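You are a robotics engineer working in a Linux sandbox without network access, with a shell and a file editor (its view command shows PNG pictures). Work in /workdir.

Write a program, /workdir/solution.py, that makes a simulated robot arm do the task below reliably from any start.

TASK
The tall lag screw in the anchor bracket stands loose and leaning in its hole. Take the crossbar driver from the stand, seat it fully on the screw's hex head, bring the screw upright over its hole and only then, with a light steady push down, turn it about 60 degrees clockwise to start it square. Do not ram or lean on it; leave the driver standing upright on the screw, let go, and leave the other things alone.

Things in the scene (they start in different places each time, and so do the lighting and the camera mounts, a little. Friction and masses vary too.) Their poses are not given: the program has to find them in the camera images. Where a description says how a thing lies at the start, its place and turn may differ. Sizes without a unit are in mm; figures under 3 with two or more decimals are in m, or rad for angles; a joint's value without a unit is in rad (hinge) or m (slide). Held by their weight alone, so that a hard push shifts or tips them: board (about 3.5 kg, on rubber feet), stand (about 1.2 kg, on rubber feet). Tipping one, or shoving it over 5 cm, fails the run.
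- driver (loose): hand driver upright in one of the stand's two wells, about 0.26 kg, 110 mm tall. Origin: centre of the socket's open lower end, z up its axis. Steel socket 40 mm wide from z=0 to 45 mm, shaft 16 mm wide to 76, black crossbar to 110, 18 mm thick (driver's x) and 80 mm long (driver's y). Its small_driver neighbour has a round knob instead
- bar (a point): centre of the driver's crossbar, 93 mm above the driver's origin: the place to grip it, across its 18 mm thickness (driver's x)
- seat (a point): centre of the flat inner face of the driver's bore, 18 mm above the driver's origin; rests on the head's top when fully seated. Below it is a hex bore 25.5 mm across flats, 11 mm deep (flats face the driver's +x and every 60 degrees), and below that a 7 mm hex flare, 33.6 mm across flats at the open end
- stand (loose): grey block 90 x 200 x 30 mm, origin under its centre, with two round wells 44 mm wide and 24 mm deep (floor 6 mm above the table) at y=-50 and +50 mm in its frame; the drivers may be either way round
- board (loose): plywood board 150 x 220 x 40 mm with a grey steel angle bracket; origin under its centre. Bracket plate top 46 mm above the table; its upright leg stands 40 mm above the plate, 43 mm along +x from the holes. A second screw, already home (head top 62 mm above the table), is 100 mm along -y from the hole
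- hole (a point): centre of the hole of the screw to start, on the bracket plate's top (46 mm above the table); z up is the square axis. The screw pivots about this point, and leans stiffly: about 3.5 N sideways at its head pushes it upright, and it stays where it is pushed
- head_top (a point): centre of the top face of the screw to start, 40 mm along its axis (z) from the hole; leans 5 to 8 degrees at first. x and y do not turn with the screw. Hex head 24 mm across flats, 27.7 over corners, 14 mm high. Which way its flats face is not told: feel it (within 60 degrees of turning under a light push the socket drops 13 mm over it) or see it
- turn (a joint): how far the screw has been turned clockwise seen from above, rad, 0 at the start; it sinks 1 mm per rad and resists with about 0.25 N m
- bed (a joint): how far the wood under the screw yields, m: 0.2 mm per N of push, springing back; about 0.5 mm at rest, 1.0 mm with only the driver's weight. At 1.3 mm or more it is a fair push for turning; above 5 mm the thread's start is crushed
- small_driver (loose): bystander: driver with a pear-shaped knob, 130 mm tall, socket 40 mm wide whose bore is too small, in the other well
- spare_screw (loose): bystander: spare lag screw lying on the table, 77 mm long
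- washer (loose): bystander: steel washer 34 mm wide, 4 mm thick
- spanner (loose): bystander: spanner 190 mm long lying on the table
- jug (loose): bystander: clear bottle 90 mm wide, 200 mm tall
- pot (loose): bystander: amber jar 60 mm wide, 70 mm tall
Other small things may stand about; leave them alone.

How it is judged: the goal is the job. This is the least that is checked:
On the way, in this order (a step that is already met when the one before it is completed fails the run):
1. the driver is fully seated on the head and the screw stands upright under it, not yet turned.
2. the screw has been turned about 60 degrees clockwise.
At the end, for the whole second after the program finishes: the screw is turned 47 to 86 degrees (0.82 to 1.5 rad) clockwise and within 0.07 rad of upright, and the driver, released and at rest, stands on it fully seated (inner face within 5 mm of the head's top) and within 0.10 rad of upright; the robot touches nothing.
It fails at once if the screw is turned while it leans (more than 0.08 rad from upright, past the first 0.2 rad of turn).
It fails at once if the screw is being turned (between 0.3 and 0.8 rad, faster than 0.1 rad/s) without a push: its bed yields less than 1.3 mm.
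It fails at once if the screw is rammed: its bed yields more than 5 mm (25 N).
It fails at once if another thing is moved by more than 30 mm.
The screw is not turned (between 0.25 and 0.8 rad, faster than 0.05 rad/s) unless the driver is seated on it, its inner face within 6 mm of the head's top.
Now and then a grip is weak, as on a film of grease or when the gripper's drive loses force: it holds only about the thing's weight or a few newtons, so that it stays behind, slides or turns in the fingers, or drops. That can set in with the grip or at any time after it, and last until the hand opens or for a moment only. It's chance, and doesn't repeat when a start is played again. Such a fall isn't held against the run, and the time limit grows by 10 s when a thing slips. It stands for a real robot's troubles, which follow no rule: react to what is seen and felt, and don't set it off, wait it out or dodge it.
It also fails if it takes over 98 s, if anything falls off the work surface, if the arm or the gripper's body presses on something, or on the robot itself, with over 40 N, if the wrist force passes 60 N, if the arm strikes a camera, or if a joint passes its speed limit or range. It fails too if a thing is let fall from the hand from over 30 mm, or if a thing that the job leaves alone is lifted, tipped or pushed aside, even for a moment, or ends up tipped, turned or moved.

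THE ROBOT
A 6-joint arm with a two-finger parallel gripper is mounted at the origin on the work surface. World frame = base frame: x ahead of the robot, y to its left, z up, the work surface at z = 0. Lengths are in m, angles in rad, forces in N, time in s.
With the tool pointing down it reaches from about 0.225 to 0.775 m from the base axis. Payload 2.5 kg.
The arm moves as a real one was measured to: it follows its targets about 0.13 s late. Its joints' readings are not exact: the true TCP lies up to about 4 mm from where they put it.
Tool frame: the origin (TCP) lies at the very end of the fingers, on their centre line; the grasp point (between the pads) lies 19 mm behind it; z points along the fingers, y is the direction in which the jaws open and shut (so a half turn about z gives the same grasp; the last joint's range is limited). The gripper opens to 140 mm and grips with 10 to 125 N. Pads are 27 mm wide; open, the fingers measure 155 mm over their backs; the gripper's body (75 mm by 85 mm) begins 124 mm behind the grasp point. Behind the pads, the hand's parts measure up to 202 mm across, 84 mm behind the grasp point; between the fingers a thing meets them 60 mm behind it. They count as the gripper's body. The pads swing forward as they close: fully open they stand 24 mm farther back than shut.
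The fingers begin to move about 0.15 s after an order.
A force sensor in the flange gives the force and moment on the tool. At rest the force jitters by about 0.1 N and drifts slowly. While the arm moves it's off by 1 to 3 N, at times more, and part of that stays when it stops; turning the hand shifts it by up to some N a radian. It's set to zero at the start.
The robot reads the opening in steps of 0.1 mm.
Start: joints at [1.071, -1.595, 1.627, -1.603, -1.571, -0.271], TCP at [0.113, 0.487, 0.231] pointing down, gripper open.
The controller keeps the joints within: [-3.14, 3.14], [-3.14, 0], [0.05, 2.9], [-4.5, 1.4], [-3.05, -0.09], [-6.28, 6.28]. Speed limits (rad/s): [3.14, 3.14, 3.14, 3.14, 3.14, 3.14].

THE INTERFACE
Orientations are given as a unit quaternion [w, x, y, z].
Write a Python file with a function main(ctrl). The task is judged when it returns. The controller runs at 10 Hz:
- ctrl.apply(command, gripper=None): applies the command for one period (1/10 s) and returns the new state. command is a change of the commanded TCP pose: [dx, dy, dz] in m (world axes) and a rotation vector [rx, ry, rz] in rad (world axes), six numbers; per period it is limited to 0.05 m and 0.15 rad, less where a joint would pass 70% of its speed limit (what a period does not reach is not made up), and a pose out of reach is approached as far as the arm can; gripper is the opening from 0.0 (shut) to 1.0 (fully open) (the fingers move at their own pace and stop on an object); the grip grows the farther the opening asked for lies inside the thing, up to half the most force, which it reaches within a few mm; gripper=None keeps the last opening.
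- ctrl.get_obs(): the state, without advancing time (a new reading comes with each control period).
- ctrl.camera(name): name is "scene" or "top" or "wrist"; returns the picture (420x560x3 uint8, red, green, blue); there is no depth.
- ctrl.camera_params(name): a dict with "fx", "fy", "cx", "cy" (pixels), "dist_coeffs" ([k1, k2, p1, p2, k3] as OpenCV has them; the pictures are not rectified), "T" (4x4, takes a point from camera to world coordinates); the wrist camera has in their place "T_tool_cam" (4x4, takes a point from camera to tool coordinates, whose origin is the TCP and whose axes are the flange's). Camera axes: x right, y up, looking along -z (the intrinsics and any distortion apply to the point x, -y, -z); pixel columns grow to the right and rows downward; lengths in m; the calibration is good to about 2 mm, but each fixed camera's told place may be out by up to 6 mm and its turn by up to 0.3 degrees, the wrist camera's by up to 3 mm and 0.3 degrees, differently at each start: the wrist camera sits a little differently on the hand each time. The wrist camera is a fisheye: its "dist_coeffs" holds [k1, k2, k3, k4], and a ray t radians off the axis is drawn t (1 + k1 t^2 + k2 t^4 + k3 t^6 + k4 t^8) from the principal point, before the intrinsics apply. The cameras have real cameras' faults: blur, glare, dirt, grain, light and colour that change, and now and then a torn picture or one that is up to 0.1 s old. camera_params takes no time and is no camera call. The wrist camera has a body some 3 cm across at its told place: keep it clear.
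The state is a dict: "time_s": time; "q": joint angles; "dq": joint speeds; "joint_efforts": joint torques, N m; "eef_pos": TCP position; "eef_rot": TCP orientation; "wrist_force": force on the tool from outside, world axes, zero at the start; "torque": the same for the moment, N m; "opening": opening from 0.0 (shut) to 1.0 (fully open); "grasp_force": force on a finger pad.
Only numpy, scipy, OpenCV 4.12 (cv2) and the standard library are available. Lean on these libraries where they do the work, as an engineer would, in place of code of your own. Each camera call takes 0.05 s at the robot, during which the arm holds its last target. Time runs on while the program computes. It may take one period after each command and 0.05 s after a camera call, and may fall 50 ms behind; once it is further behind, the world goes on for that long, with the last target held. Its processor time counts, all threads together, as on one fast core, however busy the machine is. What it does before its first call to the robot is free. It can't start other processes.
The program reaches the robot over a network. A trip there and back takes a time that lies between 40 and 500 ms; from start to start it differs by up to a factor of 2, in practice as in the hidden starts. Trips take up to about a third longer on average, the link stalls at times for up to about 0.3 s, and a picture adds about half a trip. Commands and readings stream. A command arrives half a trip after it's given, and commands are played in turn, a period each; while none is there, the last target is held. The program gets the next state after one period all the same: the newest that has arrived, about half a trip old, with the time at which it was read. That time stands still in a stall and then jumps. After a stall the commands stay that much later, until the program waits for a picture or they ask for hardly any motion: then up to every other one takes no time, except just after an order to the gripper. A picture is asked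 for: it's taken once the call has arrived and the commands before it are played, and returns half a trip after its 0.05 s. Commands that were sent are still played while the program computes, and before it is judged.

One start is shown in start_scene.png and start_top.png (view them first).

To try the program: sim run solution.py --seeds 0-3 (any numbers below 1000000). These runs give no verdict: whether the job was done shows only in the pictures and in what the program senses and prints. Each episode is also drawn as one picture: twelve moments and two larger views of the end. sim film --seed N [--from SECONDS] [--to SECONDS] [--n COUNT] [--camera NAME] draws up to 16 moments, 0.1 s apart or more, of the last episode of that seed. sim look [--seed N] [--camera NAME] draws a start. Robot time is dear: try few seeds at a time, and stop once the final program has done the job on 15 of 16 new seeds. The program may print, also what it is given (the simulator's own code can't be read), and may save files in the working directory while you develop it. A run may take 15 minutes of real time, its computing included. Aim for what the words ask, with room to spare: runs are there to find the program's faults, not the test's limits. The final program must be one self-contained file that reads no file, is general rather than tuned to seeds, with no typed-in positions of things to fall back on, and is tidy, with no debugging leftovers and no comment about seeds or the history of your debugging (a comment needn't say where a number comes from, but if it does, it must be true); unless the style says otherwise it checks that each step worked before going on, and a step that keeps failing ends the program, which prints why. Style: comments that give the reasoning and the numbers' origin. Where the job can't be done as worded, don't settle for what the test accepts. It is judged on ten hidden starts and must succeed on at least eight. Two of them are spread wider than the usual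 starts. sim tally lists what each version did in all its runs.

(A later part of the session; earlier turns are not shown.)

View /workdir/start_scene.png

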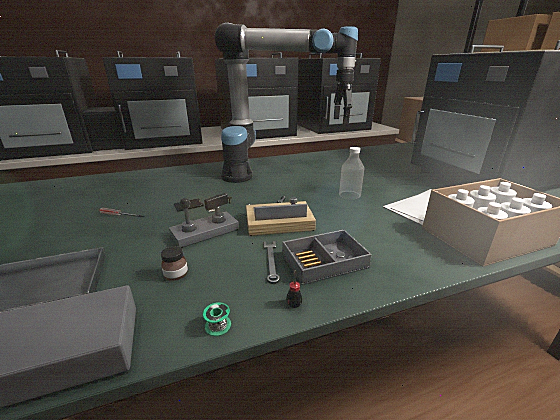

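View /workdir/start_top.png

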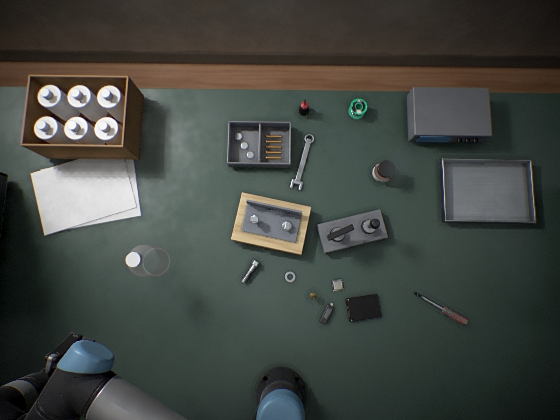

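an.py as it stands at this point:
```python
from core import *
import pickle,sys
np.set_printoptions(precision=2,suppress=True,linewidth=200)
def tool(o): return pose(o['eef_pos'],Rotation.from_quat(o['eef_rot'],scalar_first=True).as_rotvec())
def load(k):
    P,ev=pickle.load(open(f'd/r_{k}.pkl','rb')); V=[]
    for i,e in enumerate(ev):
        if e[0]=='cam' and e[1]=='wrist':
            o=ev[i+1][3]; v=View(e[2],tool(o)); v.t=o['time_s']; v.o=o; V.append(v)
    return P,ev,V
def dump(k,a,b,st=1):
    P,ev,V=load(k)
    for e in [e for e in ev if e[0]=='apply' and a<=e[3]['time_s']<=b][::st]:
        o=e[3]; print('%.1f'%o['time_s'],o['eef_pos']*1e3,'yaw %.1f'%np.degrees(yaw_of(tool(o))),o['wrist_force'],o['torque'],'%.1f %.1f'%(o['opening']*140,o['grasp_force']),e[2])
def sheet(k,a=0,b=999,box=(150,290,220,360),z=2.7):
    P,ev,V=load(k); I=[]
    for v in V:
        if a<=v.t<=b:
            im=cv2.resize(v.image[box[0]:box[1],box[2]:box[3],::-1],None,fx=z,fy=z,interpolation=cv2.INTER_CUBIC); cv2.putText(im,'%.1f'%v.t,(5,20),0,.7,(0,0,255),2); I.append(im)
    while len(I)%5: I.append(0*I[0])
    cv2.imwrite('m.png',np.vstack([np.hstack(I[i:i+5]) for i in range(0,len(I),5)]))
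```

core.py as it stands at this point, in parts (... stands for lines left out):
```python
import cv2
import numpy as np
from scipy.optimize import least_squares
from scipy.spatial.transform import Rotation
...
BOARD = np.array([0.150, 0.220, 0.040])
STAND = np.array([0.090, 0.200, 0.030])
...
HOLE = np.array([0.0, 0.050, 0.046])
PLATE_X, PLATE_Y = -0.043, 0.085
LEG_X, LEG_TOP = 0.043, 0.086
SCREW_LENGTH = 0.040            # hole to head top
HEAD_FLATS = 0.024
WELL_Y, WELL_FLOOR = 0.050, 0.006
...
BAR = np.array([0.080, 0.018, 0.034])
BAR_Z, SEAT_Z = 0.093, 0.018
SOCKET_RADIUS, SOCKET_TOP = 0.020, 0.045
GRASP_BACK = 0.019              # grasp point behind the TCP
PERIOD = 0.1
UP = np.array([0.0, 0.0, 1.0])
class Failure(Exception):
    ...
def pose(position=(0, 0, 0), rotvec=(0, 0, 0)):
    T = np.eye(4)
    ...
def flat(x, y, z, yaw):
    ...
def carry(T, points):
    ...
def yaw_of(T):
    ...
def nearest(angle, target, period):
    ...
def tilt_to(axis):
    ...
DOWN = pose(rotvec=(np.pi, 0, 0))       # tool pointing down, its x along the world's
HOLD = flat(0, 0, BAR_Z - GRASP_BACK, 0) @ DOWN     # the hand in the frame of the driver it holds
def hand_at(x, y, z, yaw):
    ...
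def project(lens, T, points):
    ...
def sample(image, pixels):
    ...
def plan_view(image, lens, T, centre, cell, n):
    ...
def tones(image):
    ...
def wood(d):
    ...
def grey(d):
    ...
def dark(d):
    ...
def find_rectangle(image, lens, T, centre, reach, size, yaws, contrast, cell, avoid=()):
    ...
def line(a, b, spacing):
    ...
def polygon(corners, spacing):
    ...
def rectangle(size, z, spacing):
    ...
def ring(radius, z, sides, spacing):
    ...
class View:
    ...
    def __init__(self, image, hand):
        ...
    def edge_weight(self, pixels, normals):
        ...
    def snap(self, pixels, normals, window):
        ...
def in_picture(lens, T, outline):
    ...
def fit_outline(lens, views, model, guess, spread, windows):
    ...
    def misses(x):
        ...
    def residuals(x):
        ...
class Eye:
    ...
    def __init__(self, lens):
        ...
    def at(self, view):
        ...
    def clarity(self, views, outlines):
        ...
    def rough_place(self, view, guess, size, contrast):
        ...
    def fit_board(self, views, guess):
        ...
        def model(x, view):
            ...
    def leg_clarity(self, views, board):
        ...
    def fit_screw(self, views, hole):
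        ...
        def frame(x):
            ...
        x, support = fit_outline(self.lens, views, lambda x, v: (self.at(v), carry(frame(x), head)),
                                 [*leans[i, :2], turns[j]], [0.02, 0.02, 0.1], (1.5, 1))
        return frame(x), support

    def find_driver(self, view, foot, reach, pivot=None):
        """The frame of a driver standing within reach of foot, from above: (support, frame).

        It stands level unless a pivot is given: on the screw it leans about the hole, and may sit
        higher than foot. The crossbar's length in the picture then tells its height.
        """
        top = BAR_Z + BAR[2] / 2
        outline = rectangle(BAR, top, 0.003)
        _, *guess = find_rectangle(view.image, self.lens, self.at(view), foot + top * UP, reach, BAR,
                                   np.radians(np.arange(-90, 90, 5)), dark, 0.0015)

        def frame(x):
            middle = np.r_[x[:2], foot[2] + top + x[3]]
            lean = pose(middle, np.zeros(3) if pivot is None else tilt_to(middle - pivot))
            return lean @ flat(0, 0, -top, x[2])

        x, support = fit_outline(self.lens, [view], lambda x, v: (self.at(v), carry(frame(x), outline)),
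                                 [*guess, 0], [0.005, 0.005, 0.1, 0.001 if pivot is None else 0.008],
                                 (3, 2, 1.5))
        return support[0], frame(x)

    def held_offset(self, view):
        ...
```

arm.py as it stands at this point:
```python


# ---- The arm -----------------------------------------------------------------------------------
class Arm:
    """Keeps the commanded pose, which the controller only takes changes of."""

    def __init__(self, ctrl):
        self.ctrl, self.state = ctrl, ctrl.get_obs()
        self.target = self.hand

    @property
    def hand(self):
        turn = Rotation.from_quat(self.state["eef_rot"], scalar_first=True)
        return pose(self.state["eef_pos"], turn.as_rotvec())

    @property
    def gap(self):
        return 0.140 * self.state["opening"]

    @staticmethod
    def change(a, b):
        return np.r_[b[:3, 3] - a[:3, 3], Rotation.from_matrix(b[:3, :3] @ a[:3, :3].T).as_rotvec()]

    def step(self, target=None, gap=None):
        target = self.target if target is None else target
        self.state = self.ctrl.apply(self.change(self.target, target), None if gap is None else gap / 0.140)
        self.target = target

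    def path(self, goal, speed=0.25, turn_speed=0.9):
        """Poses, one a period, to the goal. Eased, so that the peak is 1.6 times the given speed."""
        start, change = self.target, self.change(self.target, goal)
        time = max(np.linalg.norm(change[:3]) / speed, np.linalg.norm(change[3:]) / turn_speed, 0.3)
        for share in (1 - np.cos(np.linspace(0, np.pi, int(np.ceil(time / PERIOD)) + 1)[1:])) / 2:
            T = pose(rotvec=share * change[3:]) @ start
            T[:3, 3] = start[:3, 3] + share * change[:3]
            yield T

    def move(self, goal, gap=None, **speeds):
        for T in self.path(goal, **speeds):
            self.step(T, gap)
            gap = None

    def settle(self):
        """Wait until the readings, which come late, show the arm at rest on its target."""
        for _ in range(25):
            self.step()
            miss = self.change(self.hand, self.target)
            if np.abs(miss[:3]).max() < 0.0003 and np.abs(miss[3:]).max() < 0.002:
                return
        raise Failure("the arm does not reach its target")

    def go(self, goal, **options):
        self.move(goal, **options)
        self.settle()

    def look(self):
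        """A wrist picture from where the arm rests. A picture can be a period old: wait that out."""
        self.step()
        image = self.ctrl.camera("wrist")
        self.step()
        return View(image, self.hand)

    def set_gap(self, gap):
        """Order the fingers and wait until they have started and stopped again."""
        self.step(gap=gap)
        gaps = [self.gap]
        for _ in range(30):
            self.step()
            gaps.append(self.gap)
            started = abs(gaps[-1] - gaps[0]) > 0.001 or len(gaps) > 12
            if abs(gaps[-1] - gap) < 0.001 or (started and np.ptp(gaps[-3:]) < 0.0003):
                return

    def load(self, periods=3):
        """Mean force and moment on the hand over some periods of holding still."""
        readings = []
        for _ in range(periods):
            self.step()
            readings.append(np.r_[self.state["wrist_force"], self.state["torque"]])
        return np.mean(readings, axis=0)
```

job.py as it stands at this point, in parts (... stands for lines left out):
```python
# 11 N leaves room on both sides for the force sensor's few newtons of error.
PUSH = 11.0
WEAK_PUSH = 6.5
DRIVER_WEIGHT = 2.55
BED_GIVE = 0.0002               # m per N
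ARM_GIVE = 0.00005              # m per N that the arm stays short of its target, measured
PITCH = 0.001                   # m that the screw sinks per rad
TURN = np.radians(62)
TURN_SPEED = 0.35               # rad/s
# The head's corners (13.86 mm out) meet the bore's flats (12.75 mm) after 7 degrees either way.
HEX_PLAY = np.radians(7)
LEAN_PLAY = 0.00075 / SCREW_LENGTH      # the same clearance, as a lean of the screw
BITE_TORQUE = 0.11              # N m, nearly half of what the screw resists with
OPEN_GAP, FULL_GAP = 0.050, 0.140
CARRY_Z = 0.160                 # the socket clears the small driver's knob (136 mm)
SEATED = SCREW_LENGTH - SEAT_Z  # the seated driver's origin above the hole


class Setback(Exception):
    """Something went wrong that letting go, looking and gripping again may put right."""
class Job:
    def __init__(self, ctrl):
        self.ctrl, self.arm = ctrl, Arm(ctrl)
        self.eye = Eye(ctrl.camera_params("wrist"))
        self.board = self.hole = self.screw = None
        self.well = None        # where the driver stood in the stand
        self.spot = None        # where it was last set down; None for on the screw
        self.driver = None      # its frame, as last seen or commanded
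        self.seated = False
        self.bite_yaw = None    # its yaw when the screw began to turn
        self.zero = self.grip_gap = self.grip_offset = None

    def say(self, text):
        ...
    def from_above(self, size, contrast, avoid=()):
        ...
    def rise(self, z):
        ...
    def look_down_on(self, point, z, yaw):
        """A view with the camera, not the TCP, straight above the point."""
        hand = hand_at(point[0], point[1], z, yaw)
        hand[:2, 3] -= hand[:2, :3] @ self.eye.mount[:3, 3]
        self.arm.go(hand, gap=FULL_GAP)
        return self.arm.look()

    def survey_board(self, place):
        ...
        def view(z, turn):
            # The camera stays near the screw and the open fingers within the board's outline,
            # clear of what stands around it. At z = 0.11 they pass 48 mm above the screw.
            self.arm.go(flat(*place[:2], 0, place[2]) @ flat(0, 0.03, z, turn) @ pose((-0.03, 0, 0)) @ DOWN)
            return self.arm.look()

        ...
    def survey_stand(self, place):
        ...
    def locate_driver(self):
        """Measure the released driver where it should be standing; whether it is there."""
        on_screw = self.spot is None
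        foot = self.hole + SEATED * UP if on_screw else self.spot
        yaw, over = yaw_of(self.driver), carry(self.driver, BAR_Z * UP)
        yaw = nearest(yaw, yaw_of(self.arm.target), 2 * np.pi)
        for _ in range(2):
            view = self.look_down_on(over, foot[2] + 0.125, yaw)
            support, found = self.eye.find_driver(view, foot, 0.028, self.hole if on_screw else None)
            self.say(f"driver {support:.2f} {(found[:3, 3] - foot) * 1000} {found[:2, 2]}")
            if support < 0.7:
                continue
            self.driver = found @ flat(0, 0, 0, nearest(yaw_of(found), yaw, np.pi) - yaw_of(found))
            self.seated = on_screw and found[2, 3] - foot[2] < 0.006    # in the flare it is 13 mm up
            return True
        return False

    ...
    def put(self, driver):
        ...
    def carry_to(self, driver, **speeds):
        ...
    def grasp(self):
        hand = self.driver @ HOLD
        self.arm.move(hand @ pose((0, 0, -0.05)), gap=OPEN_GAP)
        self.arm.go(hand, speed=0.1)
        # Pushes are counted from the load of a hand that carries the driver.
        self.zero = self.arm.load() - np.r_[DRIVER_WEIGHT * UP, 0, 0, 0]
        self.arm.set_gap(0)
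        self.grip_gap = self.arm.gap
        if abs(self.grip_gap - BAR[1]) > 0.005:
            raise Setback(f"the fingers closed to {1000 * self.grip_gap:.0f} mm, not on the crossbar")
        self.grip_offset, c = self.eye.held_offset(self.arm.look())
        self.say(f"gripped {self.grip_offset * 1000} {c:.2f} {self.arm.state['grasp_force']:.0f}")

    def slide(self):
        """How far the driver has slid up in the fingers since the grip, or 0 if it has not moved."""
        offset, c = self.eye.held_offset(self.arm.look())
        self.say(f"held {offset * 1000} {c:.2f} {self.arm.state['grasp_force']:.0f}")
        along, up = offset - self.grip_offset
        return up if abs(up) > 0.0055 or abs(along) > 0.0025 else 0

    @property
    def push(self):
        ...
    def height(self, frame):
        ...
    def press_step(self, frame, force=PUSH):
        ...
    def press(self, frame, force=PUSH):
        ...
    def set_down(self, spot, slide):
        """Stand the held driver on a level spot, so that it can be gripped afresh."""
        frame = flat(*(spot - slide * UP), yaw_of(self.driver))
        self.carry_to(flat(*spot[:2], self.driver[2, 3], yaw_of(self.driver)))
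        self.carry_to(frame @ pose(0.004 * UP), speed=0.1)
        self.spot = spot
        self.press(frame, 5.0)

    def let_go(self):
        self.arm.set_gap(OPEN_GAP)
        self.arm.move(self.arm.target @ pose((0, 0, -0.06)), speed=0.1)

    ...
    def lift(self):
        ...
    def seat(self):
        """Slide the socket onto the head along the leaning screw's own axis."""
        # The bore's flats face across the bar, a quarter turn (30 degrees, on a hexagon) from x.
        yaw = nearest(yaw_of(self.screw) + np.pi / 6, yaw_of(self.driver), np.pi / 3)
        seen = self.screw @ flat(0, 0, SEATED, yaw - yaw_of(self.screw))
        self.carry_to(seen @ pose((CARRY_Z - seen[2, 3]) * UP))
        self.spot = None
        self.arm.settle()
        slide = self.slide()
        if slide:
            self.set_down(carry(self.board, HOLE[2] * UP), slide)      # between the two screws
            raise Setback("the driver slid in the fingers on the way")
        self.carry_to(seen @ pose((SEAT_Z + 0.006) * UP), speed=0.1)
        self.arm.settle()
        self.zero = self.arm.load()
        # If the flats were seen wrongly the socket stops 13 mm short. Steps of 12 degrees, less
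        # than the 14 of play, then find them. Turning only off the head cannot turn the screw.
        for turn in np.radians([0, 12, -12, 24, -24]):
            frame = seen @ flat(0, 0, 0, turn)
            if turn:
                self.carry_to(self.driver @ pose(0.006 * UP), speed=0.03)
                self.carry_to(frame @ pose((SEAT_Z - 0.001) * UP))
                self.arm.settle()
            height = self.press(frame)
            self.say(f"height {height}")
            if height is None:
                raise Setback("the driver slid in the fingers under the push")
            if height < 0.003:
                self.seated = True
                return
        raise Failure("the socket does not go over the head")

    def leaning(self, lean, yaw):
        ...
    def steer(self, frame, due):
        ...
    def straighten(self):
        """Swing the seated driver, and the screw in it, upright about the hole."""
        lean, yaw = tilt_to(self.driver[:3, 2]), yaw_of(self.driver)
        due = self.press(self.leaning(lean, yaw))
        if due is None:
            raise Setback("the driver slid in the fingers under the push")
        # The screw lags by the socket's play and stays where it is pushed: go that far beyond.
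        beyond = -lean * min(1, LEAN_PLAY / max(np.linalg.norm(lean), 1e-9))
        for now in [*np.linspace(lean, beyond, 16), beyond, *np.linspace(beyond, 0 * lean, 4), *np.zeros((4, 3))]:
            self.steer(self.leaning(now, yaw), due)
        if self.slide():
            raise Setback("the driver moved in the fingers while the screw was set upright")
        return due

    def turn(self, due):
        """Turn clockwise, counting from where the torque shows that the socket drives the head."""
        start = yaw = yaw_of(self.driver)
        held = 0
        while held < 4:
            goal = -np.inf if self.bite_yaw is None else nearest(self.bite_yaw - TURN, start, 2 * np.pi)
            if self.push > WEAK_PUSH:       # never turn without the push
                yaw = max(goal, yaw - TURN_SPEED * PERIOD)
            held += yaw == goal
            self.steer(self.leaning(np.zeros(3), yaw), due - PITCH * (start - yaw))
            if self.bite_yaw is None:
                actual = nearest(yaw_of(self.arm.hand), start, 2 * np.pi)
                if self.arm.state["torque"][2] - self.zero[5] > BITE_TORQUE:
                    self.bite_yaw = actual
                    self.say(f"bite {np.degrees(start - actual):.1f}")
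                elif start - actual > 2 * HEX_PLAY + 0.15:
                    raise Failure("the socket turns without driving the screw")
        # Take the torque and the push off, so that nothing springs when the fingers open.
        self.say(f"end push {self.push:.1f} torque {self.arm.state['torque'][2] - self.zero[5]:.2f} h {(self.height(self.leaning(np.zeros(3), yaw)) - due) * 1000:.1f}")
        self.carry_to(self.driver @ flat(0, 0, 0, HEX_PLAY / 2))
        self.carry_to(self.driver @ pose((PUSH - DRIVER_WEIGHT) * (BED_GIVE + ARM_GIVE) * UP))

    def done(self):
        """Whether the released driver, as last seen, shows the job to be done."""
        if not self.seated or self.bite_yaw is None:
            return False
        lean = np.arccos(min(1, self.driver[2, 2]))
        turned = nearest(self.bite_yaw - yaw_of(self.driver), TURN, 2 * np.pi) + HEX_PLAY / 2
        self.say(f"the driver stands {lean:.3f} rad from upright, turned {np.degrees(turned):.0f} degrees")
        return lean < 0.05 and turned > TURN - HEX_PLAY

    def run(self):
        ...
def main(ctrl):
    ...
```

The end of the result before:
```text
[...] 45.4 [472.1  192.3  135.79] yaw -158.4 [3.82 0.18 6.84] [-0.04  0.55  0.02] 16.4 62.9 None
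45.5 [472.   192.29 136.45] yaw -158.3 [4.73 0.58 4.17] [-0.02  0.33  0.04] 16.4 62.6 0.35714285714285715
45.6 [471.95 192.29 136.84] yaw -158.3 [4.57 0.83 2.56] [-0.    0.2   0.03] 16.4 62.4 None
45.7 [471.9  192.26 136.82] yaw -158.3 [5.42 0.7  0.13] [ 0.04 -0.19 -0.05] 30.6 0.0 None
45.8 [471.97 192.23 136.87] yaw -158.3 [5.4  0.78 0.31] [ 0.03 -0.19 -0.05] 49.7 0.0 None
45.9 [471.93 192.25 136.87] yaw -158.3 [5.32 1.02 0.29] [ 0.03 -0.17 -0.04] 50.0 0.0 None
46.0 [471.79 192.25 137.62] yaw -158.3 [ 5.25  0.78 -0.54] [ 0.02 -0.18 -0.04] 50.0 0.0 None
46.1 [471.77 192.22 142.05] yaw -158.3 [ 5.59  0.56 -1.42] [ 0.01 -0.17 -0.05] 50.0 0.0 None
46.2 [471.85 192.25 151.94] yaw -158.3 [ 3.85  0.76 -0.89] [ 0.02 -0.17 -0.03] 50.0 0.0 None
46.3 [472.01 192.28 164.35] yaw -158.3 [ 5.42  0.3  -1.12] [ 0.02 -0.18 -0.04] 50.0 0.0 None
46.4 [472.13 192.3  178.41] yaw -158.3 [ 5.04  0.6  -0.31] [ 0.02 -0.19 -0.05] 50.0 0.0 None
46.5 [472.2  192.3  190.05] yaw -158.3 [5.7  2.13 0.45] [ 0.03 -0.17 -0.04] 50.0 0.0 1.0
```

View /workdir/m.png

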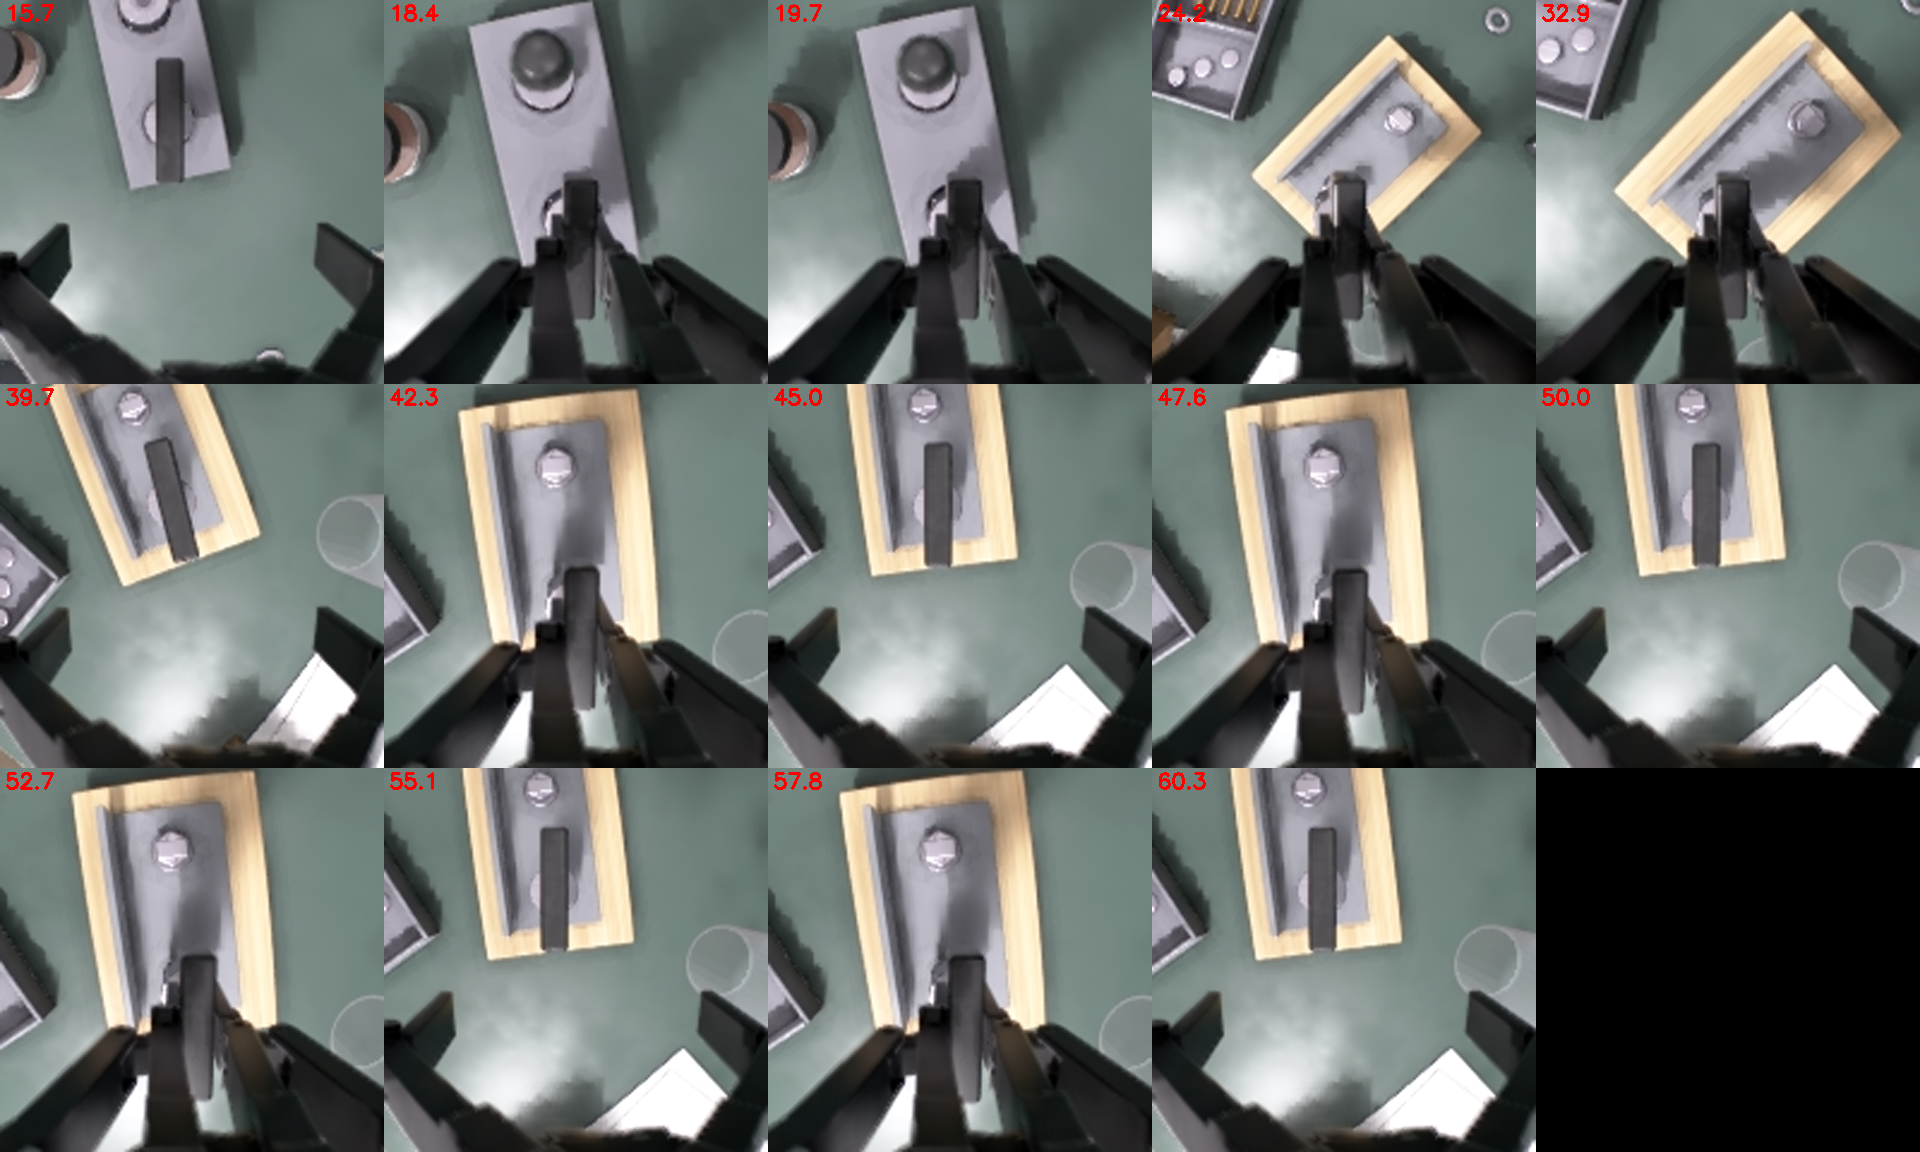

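```bash
cd /workdir; python3 -c "
from an import *
dump('23a13af1',28.6,33,1)
P,ev,V=load('23a13af1'); eye=Eye(P['wrist']); B,s=eye.fit_board(V[:4],(.55,.17,-.45)); print(s); h=carry(B,HOLE); print(h*1e3)
for v in V:
  if v.o['opening']>.9 and v.t>39:
    s,D=eye.find_driver(v,h+.022*UP,.028,h); print(v.t,v.hand[:3,3]*1e3,s,(D[:3,3]-h)*1e3)
    top=.11; o=rectangle(BAR,top,.003); D[:3,3]+=D[:3,2]*(h[2]+.02-D[2,3]); px,n=in_picture(eye.lens,eye.at(v),carry(D,o)); e,w=v.snap(px,n,2); print(((e-px)*n).sum(1).round(1))
"
```

```text
28.7 [553.  215.4 141.4] yaw -71.0 [-1.53 -2.18 -0.44] [-0.05  0.47 -0.02] 16.3 61.5 None
28.8 [553.17 215.31 140.69] yaw -71.0 [-2.37 -2.03  2.41] [-0.14  0.68 -0.04] 16.3 61.8 None
28.9 [553.3  215.31 140.19] yaw -71.0 [-3.05 -2.37  4.17] [-0.22  0.86 -0.03] 16.3 62.1 None
29.0 [553.38 215.33 139.86] yaw -71.0 [-3.42 -2.55  5.67] [-0.26  1.02 -0.05] 16.3 62.2 None
29.1 [553.43 215.33 139.7 ] yaw -71.0 [-3.71 -2.49  6.36] [-0.29  1.1  -0.05] 16.3 62.3 None
29.2 [553.47 215.31 139.54] yaw -71.0 [-3.95 -2.32  7.06] [-0.3   1.18 -0.05] 16.3 62.4 None
29.3 [553.48 215.3  139.5 ] yaw -71.0 [-4.21 -2.43  7.4 ] [-0.32  1.21 -0.06] 16.3 62.4 None
29.4 [553.51 215.32 139.52] yaw -71.0 [-4.43 -2.5   7.53] [-0.32  1.23 -0.07] 16.3 62.4 None
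29.5 [553.48 215.31 139.46] yaw -71.0 [-4.42 -2.53  7.6 ] [-0.31  1.23 -0.06] 16.3 62.4 None
29.6 [553.49 215.33 139.49] yaw -71.0 [-4.09 -2.41  7.46] [-0.31  1.24 -0.04] 16.3 62.4 None
29.7 [553.49 215.31 139.48] yaw -71.0 [-4.01 -2.32  7.6 ] [-0.29  1.23 -0.06] 16.3 62.4 None
29.8 [553.49 215.29 139.47] yaw -71.1 [-4.13 -2.22  7.41] [-0.3   1.23 -0.06] 16.3 62.4 None
29.9 [553.48 215.34 139.48] yaw -71.1 [-4.31 -2.27  7.85] [-0.31  1.23 -0.05] 16.3 62.4 None
30.0 [553.49 215.33 139.48] yaw -71.1 [-4.15 -2.31  8.14] [-0.32  1.23 -0.04] 16.3 62.4 None
30.1 [553.48 215.34 139.46] yaw -71.1 [-4.35 -2.08  8.03] [-0.32  1.23 -0.04] 16.3 62.4 None
30.2 [553.49 215.29 139.47] yaw -71.1 [-4.13 -2.28  7.98] [-0.3   1.22 -0.03] 16.3 62.4 None
30.3 [553.42 215.34 139.47] yaw -71.1 [-4.34 -2.32  7.54] [-0.31  1.19 -0.03] 16.3 62.4 None
30.4 [553.84 215.26 139.58] yaw -71.1 [-4.14 -2.7   7.02] [-0.28  1.25 -0.03] 16.3 62.4 None
30.5 [554.38 215.16 139.63] yaw -71.1 [-4.38 -3.46  6.78] [-0.32  1.25 -0.05] 16.3 62.4 None
30.6 [554.99 215.06 139.59] yaw -71.1 [-4.82 -3.34  6.77] [-0.33  1.28 -0.04] 16.3 62.4 None
30.7 [555.67 214.9  139.59] yaw -71.1 [-4.84 -3.21  7.45] [-0.36  1.28 -0.06] 16.3 62.4 None
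30.8 [556.34 214.8  139.58] yaw -71.1 [-5.   -3.17  7.99] [-0.41  1.27 -0.05] 16.3 62.4 None
30.9 [557.   214.7  139.59] yaw -71.0 [-4.68 -2.93  7.82] [-0.45  1.27 -0.05] 16.3 62.4 None
31.0 [557.58 214.54 139.62] yaw -71.0 [-4.65 -2.83  8.17] [-0.46  1.26 -0.04] 16.3 62.4 None
31.1 [558.26 214.42 139.68] yaw -71.0 [-4.23 -3.29  6.99] [-0.49  1.23 -0.03] 16.3 62.4 None
31.2 [558.74 214.34 139.68] yaw -71.0 [-4.32 -3.78  7.31] [-0.5   1.22 -0.03] 16.3 62.4 None
31.3 [559.37 214.2  139.72] yaw -71.0 [-5.   -3.35  6.54] [-0.53  1.22 -0.02] 16.3 62.4 None
31.4 [559.95 214.11 139.69] yaw -71.0 [-5.07 -3.68  6.76] [-0.55  1.25 -0.02] 16.3 62.4 None
31.5 [560.72 213.93 139.67] yaw -71.0 [-4.67 -3.13  6.94] [-0.57  1.24 -0.01] 16.3 62.4 None
31.6 [561.28 213.88 139.62] yaw -71.0 [-4.8  -3.15  7.28] [-0.58  1.22 -0.02] 16.3 62.4 None
31.7 [561.98 213.75 139.57] yaw -71.0 [-4.7  -3.75  7.79] [-0.57  1.23 -0.  ] 16.3 62.4 None
31.8 [562.56 213.66 139.56] yaw -71.0 [-4.38 -4.58  7.8 ] [-0.59  1.22 -0.01] 16.3 62.4 None
31.9 [563.   213.56 139.53] yaw -71.0 [-4.59 -4.02  7.81] [-0.58  1.25 -0.01] 16.3 62.4 None
31.9 [563.13 213.54 139.59] yaw -71.0 [-4.32 -3.96  7.46] [-0.57  1.23  0.01] 16.3 62.4 None
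32.1 [562.93 213.61 139.58] yaw -71.0 [-4.02 -3.31  7.21] [-0.54  1.15  0.02] 16.3 62.5 None
32.2 [562.48 213.66 139.53] yaw -71.0 [-3.93 -3.69  7.22] [-0.54  1.08 -0.  ] 16.3 62.5 None
32.3 [561.94 213.76 139.56] yaw -71.0 [-3.81 -3.58  6.58] [-0.55  1.08  0.  ] 16.3 62.4 None
32.4 [561.67 213.86 139.66] yaw -71.0 [-4.32 -4.08  6.91] [-0.56  0.95 -0.  ] 16.3 62.4 None
32.5 [561.54 213.83 139.57] yaw -71.0 [-4.42 -4.03  7.26] [-0.57  0.99  0.  ] 16.3 62.4 None
32.6 [561.54 213.88 139.51] yaw -71.0 [-4.47 -4.17  7.65] [-0.56  1.04 -0.01] 16.3 62.5 None
32.9 [561.52 213.87 139.6 ] yaw -71.0 [-4.1  -4.03  7.42] [-0.55  1.   -0.01] 16.3 62.4 None
[1.   0.94 0.98 0.94]
[561.33 213.97  47.47]
39.6833 [602.37 271.53 194.47] 1.0 [-0.35 -0.18 14.52]
[-0.1  0.1  0.1  0.1  0.1  0.2  0.1  0.1  0.1  0.1  0.   0.   0.1  0.1  0.1  0.1  0.1  0.   0.   0.   0.1  0.   0.  -0.1 -0.  -0.1 -0.2 -0.3 -0.2 -0.1 -0.7 -0.6 -0.8 -0.2 -0.2 -0.2 -0.3 -0.3 -0.1
 -0.2 -0.1 -0.1 -0.2 -0.2 -0.1 -0.  -0.   0.   0.2  0.5 -0.1 -0.   0.   0.1  0.  -0.1 -0.  -0.  -0.  -0.7 -0.6 -0.5 -0.5 -0.6 -0.7 -0.9]
44.9667 [584.65 278.39 194.46] 1.0 [-0.25 -0.16 10.69]
[-0.1  0.1  0.1  0.1  0.1  0.1  0.1  0.1  0.1  0.1  0.1  0.1  0.1  0.1  0.1  0.1  0.1  0.1  0.1  0.1  0.1  0.1  0.1  0.1  0.1  0.1 -0.  -0.4 -0.5 -0.9 -0.9 -0.6 -0.6 -0.2 -0.1 -0.1 -0.1 -0.1 -0.1
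 -0.1 -0.  -0.  -0.   0.   0.   0.   0.   0.  -0.  -0.1 -0.1  0.   0.   0.   0.   0.  -0.  -0.1 -0.1 -0.4 -1.  -0.7 -0.7 -0.9 -1.  -1.3]
50.0167 [584.89 278.18 194.4 ] 1.0 [-0.19 -0.13  8.32]
[-0.3  0.1  0.1  0.1  0.1  0.1  0.1  0.1  0.1  0.1  0.1  0.1  0.1  0.1  0.1  0.1  0.1  0.1  0.1  0.1  0.2  0.2  0.2  0.2  0.1  0.  -0.  -0.5 -0.8 -0.9 -0.9 -0.7 -0.6 -0.1 -0.1 -0.  -0.  -0.1 -0.
 -0.  -0.1 -0.1 -0.1 -0.1 -0.1 -0.1 -0.1 -0.1 -0.1 -0.2 -0.  -0.  -0.   0.   0.   0.  -0.  -0.  -0.  -0.2 -1.3 -0.9 -1.  -1.1 -1.2 -1.5]
55.1167 [585.04 278.08 194.48] 0.9848484848484849 [-0.15 -0.11  6.39]
[-0.3  0.1  0.1  0.1  0.1  0.1  0.1  0.1  0.1  0.1  0.1  0.1  0.1  0.1  0.1  0.1  0.2  0.1  0.2  0.2  0.1  0.1  0.1  0.1  0.1  0.  -0.1 -0.2 -0.7 -1.  -1.  -0.9 -0.9 -0.1 -0.1 -0.1 -0.1 -0.1 -0.1
 -0.1 -0.1 -0.  -0.  -0.1 -0.  -0.  -0.1 -0.1 -0.1 -0.1 -0.  -0.  -0.  -0.  -0.  -0.  -0.1 -0.1 -0.1 -0.4 -1.5 -1.3 -1.4 -1.4 -1.4 -1.5]
60.325 [585.13 278.04 194.47] 0.9848484848484849 [-0.13 -0.1   5.63]
[-0.4  0.   0.1  0.1  0.1  0.1  0.1  0.1  0.1  0.1  0.1  0.1  0.2  0.2  0.2  0.2  0.2  0.1  0.1  0.1  0.1  0.2  0.1  0.1  0.1 -0.  -0.2 -0.2 -1.  -1.  -1.  -0.9 -0.9 -0.1 -0.1 -0.1 -0.1 -0.1 -0.1
 -0.1 -0.1 -0.  -0.1 -0.1 -0.1 -0.1 -0.1 -0.1 -0.1 -0.1 -0.1 -0.  -0.  -0.  -0.  -0.  -0.1 -0.1 -0.1 -0.5 -1.5 -1.5 -1.4 -1.4 -1.5 -1.5]
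```

```bash
cd /workdir; python3 -c "
from an import *
P,ev,V=load('23a13af1'); I=[cv2.resize(v.image[145:215,265:300,::-1],None,fx=10,fy=10,interpolation=cv2.INTER_NEAREST) for v in V if v.o['opening']>.9 and v.t>15]
cv2.imwrite('m.png',np.hstack(I[:5]))"
```

View /workdir/m.png

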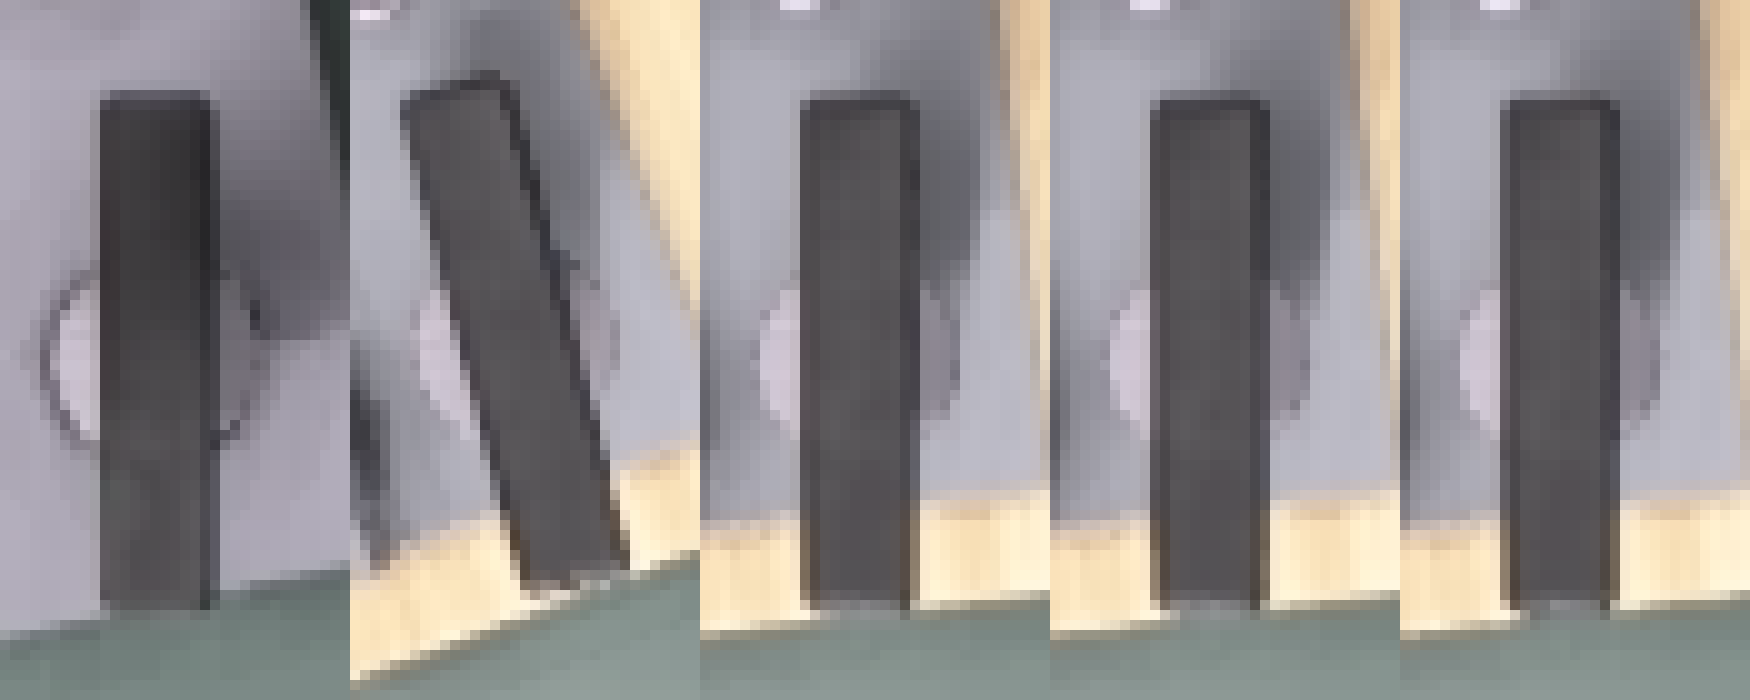

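```bash
cd /workdir; python3 -c "
from an import *
P,ev,V=load('23a13af1'); eye=Eye(P['wrist']); B,s=eye.fit_board(V[:4],(.55,.17,-.45)); h=carry(B,HOLE)
for v in V:
  if v.o['opening']>.9 and v.t>39:
    s,D=eye.find_driver(v,h+.022*UP,.028,h); 
    o=rectangle(BAR,.11,.003); D[:3,3]+=D[:3,2]*(h[2]+.02-D[2,3]); px,n=in_picture(eye.lens,eye.at(v),carry(D,o)); e,w=v.snap(px,n,2); print(px[[30,63]].ravel(),e[[30,63]].ravel(),v.image[150:159,282,1],v.image[202:210,282,1])
"
```

```text
[288.22 202.75 273.84 152.21] [288.06 202.11 273.98 152.78] [115 114 113 112 111 110  99  89  70] [ 72 114 203 244 211 136 137 145]
[281.37 205.45 279.76 152.96] [281.37 204.59 279.76 153.9 ] [139 136 134 128  87  64  76  80  82] [ 82  82  90 123 142 139 138 139]
[281.43 205.42 279.77 152.92] [281.43 204.53 279.76 154.04] [139 136 133 132  97  64  75  80  82] [ 82  82  90 126 142 139 138 139]
[281.47 205.37 279.82 152.9 ] [281.47 204.38 279.81 154.34] [139 136 134 129 109  67  74  80  82] [ 82  82  91 127 129 135 138 139]
[281.51 205.37 279.81 152.89] [281.51 204.37 279.81 154.34] [138 135 133 129 113  67  74  80  82] [ 82  82  91 125 127 134 138 140]
```

```bash
cd /workdir; python3 - <<'E'
def sub(f,*pairs):
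    s=open(f).read()
    for a,b in pairs:
        assert s.count(a)==1,(f,a,s.count(a)); s=s.replace(a,b)
    open(f,'w').write(s)
open('ed.py','w').write('''def sub(f,*pairs):
    s=open(f).read()
    for a,b in pairs:
        assert s.count(a)==1,(f,a,s.count(a)); s=s.replace(a,b)
    open(f,'w').write(s)
''')
sub('core.py',
('''        It stands level unless a pivot is given: on the screw it leans about the hole, and may sit
        higher than foot. The crossbar's length in the picture then tells its height.
''','''        It stands level unless a pivot is given: on the screw it leans about the hole. The bar's top
        is 132 mm above that, so half a millimetre there tells the screw's lean to 0.004 rad.
'''),
("foot[2] + top + x[3]]","foot[2] + top]"),
('''[*guess, 0], [0.005, 0.005, 0.1, 0.001 if pivot is None else 0.008],
                                 (3, 2, 1.5))''','''guess, [0.005, 0.005, 0.1], (3, 2, 1.5))'''))
sub('arm.py',
('''        time = max(np.linalg.norm(change[:3]) / speed, np.linalg.norm(change[3:]) / turn_speed, 0.3)
''','''        # The last joint has to make up for the base's swing as well, within its 2.2 rad/s.
        swing = abs(np.arctan2(goal[1, 3], goal[0, 3]) - np.arctan2(start[1, 3], start[0, 3]))
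        time = max(np.linalg.norm(change[:3]) / speed, (np.linalg.norm(change[3:]) + swing) / turn_speed, 0.3)
'''),
('''        for _ in range(25):
            self.step()
            miss = self.change(self.hand, self.target)
            if np.abs(miss[:3]).max() < 0.0003 and np.abs(miss[3:]).max() < 0.002:
                return
        raise Failure("the arm does not reach its target")
''','''        goal = self.target
        for _ in range(3):
            for _ in range(15):
                self.step()
                miss = np.abs(self.change(self.hand, goal))
                if miss[:3].max() < 0.0004 and miss[3:].max() < 0.002:
                    return
            # The controller drops what a period did not reach: start again from where the arm is.
            self.target = self.hand
            self.move(goal)
        raise Failure("the arm does not reach its target")
'''))
sub('job.py',
("TURN = np.radians(62)\n","TURN = np.radians(61)\nWIND_UP = np.radians(3)         # the pads twist this much more by the end of the turn, measured\n"),
('''LEAN_PLAY = 0.00075 / SCREW_LENGTH      # the same clearance, as a lean of the screw
''','''# Being pushed upright, the head lags by the bore's 0.75 mm of clearance and by about 0.7 mm that
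# arm and fingers give under its 3.5 N (measured).
LEAN_LAG = 0.00145 / SCREW_LENGTH
'''),
("min(1, LEAN_PLAY /","min(1, LEAN_LAG /"),
("The screw lags by the socket's play and stays where it is pushed: go that far beyond.","The screw stays where it is pushed: go beyond upright by its lag, then come back."),
("OPEN_GAP, FULL_GAP","SLANT = 0.2                     # rad; edges that cross the pixel rows are found finer than a pixel\nOPEN_GAP, FULL_GAP"),
("flat(0, 0.03, z, turn)","flat(0, 0.03, z, turn - SLANT)"),
("hand_at(point[0], point[1], z, yaw)","hand_at(point[0], point[1], z, yaw + SLANT)"),
("nearest(self.bite_yaw - TURN, start","nearest(self.bite_yaw - TURN - WIND_UP, start"),
('''        self.spot = None        # where it was last set down; None for on the screw
''','''        self.spot = None        # where its origin is when it is let go
'''),
("        self.seated = False\n","        self.on_screw = self.seated = self.turned = False\n"),
('''        on_screw = self.spot is None
        foot = self.hole + SEATED * UP if on_screw else self.spot
''',''),
('''            view = self.look_down_on(over, foot[2] + 0.125, yaw)
            support, found = self.eye.find_driver(view, foot, 0.028, self.hole if on_screw else None)
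            self.say(f"driver {support:.2f} {(found[:3, 3] - foot) * 1000} {found[:2, 2]}")
''','''            view = self.look_down_on(over, self.spot[2] + 0.125, yaw)
            support, found = self.eye.find_driver(view, self.spot, 0.028, self.hole if self.on_screw else None)
            self.say(f"driver {support:.2f} {(found[:3, 3] - self.spot) * 1000} {found[:2, 2]}")
'''),
('''            self.seated = on_screw and found[2, 3] - foot[2] < 0.006    # in the flare it is 13 mm up
''',''),
('''{self.arm.state['grasp_force']:.0f}")

    def slide''','''{self.arm.state['grasp_force']:.0f}")
        if self.on_screw and self.grip_offset[1] > 0.007:
            self.spot, self.seated = self.spot + self.grip_offset[1] * UP, False
            raise Setback("the driver stands too high to be seated")

    def slide'''),
("        self.spot = spot\n","        self.spot, self.on_screw, self.seated = spot, False, False\n"),
("        self.spot = None\n        self.arm.settle()","        # From here a driver that slips most likely ends on the head; the next grip checks that.\n        self.spot, self.on_screw, self.seated = self.hole + SEATED * UP, True, True\n        self.arm.settle()"),
("                self.seated = True\n",""),
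('''        self.arm.set_gap(OPEN_GAP)
''','''        # Eased off first: fingers that spring open flick the driver round in its play.
        if self.arm.gap > BAR[1] / 2:
            for gap in self.arm.gap + np.linspace(-0.002, 0.004, 7):
                self.arm.step(gap=gap)
        self.arm.set_gap(OPEN_GAP)
'''),
("        # Take the torque","        self.turned = True\n        # Take the torque"),
("flat(0, 0, 0, HEX_PLAY / 2))","flat(0, 0, 0, 2 * WIND_UP))"),
('''        if not self.seated or self.bite_yaw is None:''','''        if not (self.seated and self.turned):'''),
('''TURN, 2 * np.pi) + HEX_PLAY / 2
''','''TURN, 2 * np.pi)
'''),
("        return lean < 0.05 and turned > TURN - HEX_PLAY","        # Left to itself the driver may fall back by all of its play; 3 degrees more are for error.\n        return lean < 0.05 and turned > TURN - 2 * HEX_PLAY - np.radians(3)"),
)
E
cat > probe.py <<'E'

# dev only: let go once after straightening to see the lean, and at the end lift off to see the hexagon
_st=Job.straighten
def _straighten(self):
    d=_st(self)
    if not hasattr(self,'probed'):
        self.probed=1; self.say(f'lean0 {self.screw[:2,2]}'); self.carry_to(self.driver@pose(.002*UP)); raise Setback('PROBE pre-turn')
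    return d
Job.straighten=_straighten
_run=Job.run
def _r(self):
    _run(self); y0=yaw_of(self.screw)
    self.grasp(); self.lift(); d=self.driver; self.carry_to(flat(*self.well[:2],d[2,3],yaw_of(d))); self.arm.settle(); self.set_down(self.well,0); self.let_go(); self.rise(.2)
    V=[self.look_down_on(self.hole,z,yaw_of(self.board)+a) for z,a in ((.2,0),(.11,0),(.11,.5),(.11,1))][1:]
    head=ring(.012,.038,6,.003); fr=lambda x: pose(self.hole,(x[0],x[1],0))@pose(rotvec=x[2]*UP)
    ts=np.radians(np.arange(0,60,3)); t=ts[self.eye.clarity(V,np.array([carry(fr((0,0,t)),head) for t in ts])).argmax()]
    x,s=fit_outline(self.eye.lens,V,lambda x,v:(self.eye.at(v),carry(fr(x),head)),[0,0,t],[.02,.02,.1],(1.5,1)); print('HEX turn',np.degrees(nearest(y0-x[2],np.pi/3,np.pi/3)),x[:2],s)
Job.run=_r
E
cat core.py arm.py job.py probe.py rec.py > dev.py; sim run dev.py --seeds 2,3,5,6
```

```text
seed 2: ran (92.38 s, 0.23 s of it while the program computed)
  peaks (forces smoothed over 0.04 s; joint_speed as a share of its limit): {'wrist_N': 16.39, 'joint_speed': 0.46}
  printed:
    key 24098d9e
     12.1 s  board [0.952 0.984 0.976 1.   ] leg 0.82 0.46
     12.1 s  screw leans 7.5 degrees [0.8   0.833 0.7  ]
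     15.3 s  wells 1.00 0.47
     16.5 s  driver 0.94 [0.506 0.502 0.   ] [0. 0.]
     19.3 s  gripped [ 0.5 -1. ] 0.66 62
     20.3 s  held [ 0.5 -1. ] 0.70 61
     22.8 s  held [4. 4.] 0.71 61
     25.6 s  the driver slid in the fingers on the way
     28.8 s  driver 0.89 [ 0.316 -0.206  0.   ] [0. 0.]
     30.6 s  the fingers closed to 46 mm, not on the crossbar
     34.0 s  driver 0.88 [ 0.563 -0.474  0.   ] [0. 0.]
     36.7 s  gripped [ 0. -2.] 0.72 12
     37.9 s  held [  0. -16.] 0.74 12
     38.2 s  the driver stayed behind
     41.1 s  driver 0.91 [ 0.844 -0.778  0.   ] [0. 0.]
     43.7 s  gripped [ 0. -2.] 0.72 62
     45.0 s  held [ 0. -2.] 0.73 61
     46.5 s  held [4. 5.] 0.72 61
     63.0 s  the driver slid in the fingers on the way
     66.2 s  driver 0.91 [ 0.015 -0.394  0.   ] [0. 0.]
     68.7 s  gripped [ 0. -2.] 0.71 62
     69.9 s  held [ 0. -2.] 0.72 61
     71.4 s  held [4. 5.] 0.72 61
     87.9 s  the driver slid in the fingers on the way
     91.0 s  driver 0.92 [-3.949 -2.688  0.   ] [0. 0.]
    Stopped: five grips did not get the job done
seed 3: ran (73.55 s, 0.2 s of it while the program computed)
  peaks (forces smoothed over 0.04 s; joint_speed as a share of its limit): {'wrist_N': 9.16, 'joint_speed': 0.45}
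  printed:
    key 23a13af1
     11.3 s  board [0.935 1.    0.976 1.   ] leg 0.80 0.44
     11.3 s  screw leans 5.5 degrees [0.767 0.7   0.833]
     14.8 s  wells 0.97 0.30
     16.1 s  driver 0.94 [ 0.411  0.366 -0.   ] [0. 0.]
     18.8 s  gripped [ 0. -3.] 0.73 62
     20.0 s  held [ 0. -3.] 0.69 61
     23.5 s  held [ 0.5 -2. ] 0.64 61
     28.6 s  height -0.002319802702636764
     32.1 s  held [ 0.5 -1. ] 0.59 62
     32.1 s  lean0 [-0.094  0.02 ]
     32.4 s  PROBE pre-turn
     35.4 s  driver 0.88 [ 0.123 -0.297  0.012] [ 0.006 -0.014]
     38.2 s  gripped [ 0. -3.] 0.59 62
     42.0 s  held [ 0. -3.] 0.58 63
     42.7 s  bite 8.8
     46.0 s  end push 10.1 torque 0.44 h -0.4
     49.6 s  driver 0.97 [-0.097 -0.342  0.014] [-0.004 -0.016]
     49.6 s  the driver stands 0.016 rad from upright, turned 56 degrees
     52.2 s  gripped [ -5.5 -12. ] 0.69 62
     53.5 s  held [ -5.5 -12. ] 0.70 62
    HEX turn 58.00165778412856 [0.01  0.013] [0.9   0.867 0.767]
seed 5: ran (74.2 s, 0.18 s of it while the program computed)
  peaks (forces smoothed over 0.04 s; joint_speed as a share of its limit): {'wrist_N': 9.07, 'joint_speed': 0.45}
  printed:
    key 23bca16f
     11.3 s  board [0.935 0.992 0.976 1.   ] leg 0.64 0.46
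     11.3 s  screw leans 5.5 degrees [0.9   0.867 0.967]
     14.9 s  wells 0.44 0.97
     16.3 s  driver 0.98 [-0.072 -0.847  0.   ] [0. 0.]
     18.9 s  gripped [1. 1.] 0.73 62
     20.1 s  held [1.5 4. ] 0.70 61
     23.9 s  held [0. 0.] 0.81 61
     28.8 s  height -0.0022722863104921304
     32.2 s  held [ 0. -2.] 0.78 62
     32.2 s  lean0 [-0.095  0.015]
     32.5 s  PROBE pre-turn
     35.5 s  driver 1.00 [ 0.121 -0.107  0.003] [ 0.006 -0.005]
     38.3 s  gripped [0. 0.] 0.79 62
     42.0 s  held [-0.5 -3. ] 0.77 63
     42.6 s  bite 9.5
     46.0 s  end push 11.5 torque 0.56 h -0.4
     49.5 s  driver 0.97 [ 0.077 -0.174  0.004] [ 0.003 -0.008]
     49.5 s  the driver stands 0.009 rad from upright, turned 57 degrees
     51.9 s  gripped [-0.5 -4. ] 0.72 62
     53.1 s  held [-0.5 -4. ] 0.72 62
    Stopped: the arm does not reach its target
seed 6: ran (97.54 s, 0.23 s of it while the program computed)
  peaks (forces smoothed over 0.04 s; joint_speed as a share of its limit): {'wrist_N': 10.64, 'joint_speed': 0.44}
  printed:
    key 237301a1
     11.8 s  board [0.919 1.    0.96  1.   ] leg 0.50 0.30
     11.8 s  screw leans 5.9 degrees [0.967 0.867 1.   ]
     15.6 s  wells 0.27 0.92
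     16.7 s  driver 1.00 [-0.637 -0.862  0.   ] [0. 0.]
     19.3 s  gripped [1.5 5. ] 0.57 62
     20.6 s  held [1. 0.] 0.57 61
     24.3 s  held [-0.5 -3. ] 0.51 61
     30.7 s  the driver slid in the fingers on the way
     33.8 s  driver 0.74 [-0.05   0.086  0.   ] [0. 0.]
     36.4 s  gripped [1.5 5. ] 0.58 61
     37.9 s  held [ 0. -3.] 0.51 61
     38.2 s  the driver stayed behind
     41.1 s  driver 0.76 [-0.56  0.44  0.  ] [0. 0.]
     43.9 s  gripped [-0.5 -4. ] 0.57 61
     45.1 s  held [ 0. -3.] 0.51 61
     46.6 s  held [ 0.5 -3. ] 0.50 61
     51.8 s  height -0.002459465282156542
     55.2 s  held [ 1. -1.] 0.49 62
     55.2 s  lean0 [-0.096  0.038]
     55.5 s  PROBE pre-turn
     58.7 s  driver 0.86 [0.078 0.52  0.031] [0.004 0.024]
     61.4 s  gripped [ -6. -14.] 0.49 62
     65.1 s  held [ -6. -14.] 0.47 63
     65.8 s  bite 9.3
     69.1 s  end push 10.5 torque 0.36 h -0.4
     72.8 s  driver 0.94 [-0.042  0.169  0.003] [-0.002  0.008]
     72.8 s  the driver stands 0.008 rad from upright, turned 56 degrees
     75.4 s  gripped [ -5. -12.] 0.56 62
     76.6 s  held [ -5. -10.] 0.52 62
    HEX turn 58.883557597113644 [-0.003  0.001] [0.933 0.933 0.933]
seed 2 drawn, picture: /workdir/pics/film_14_2.png
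seed 3 drawn, picture: /workdir/pics/film_14_3.png
seed 5 drawn, picture: /workdir/pics/film_14_5.png
seed 6 drawn, picture: /workdir/pics/film_14_6.png
4 run
```

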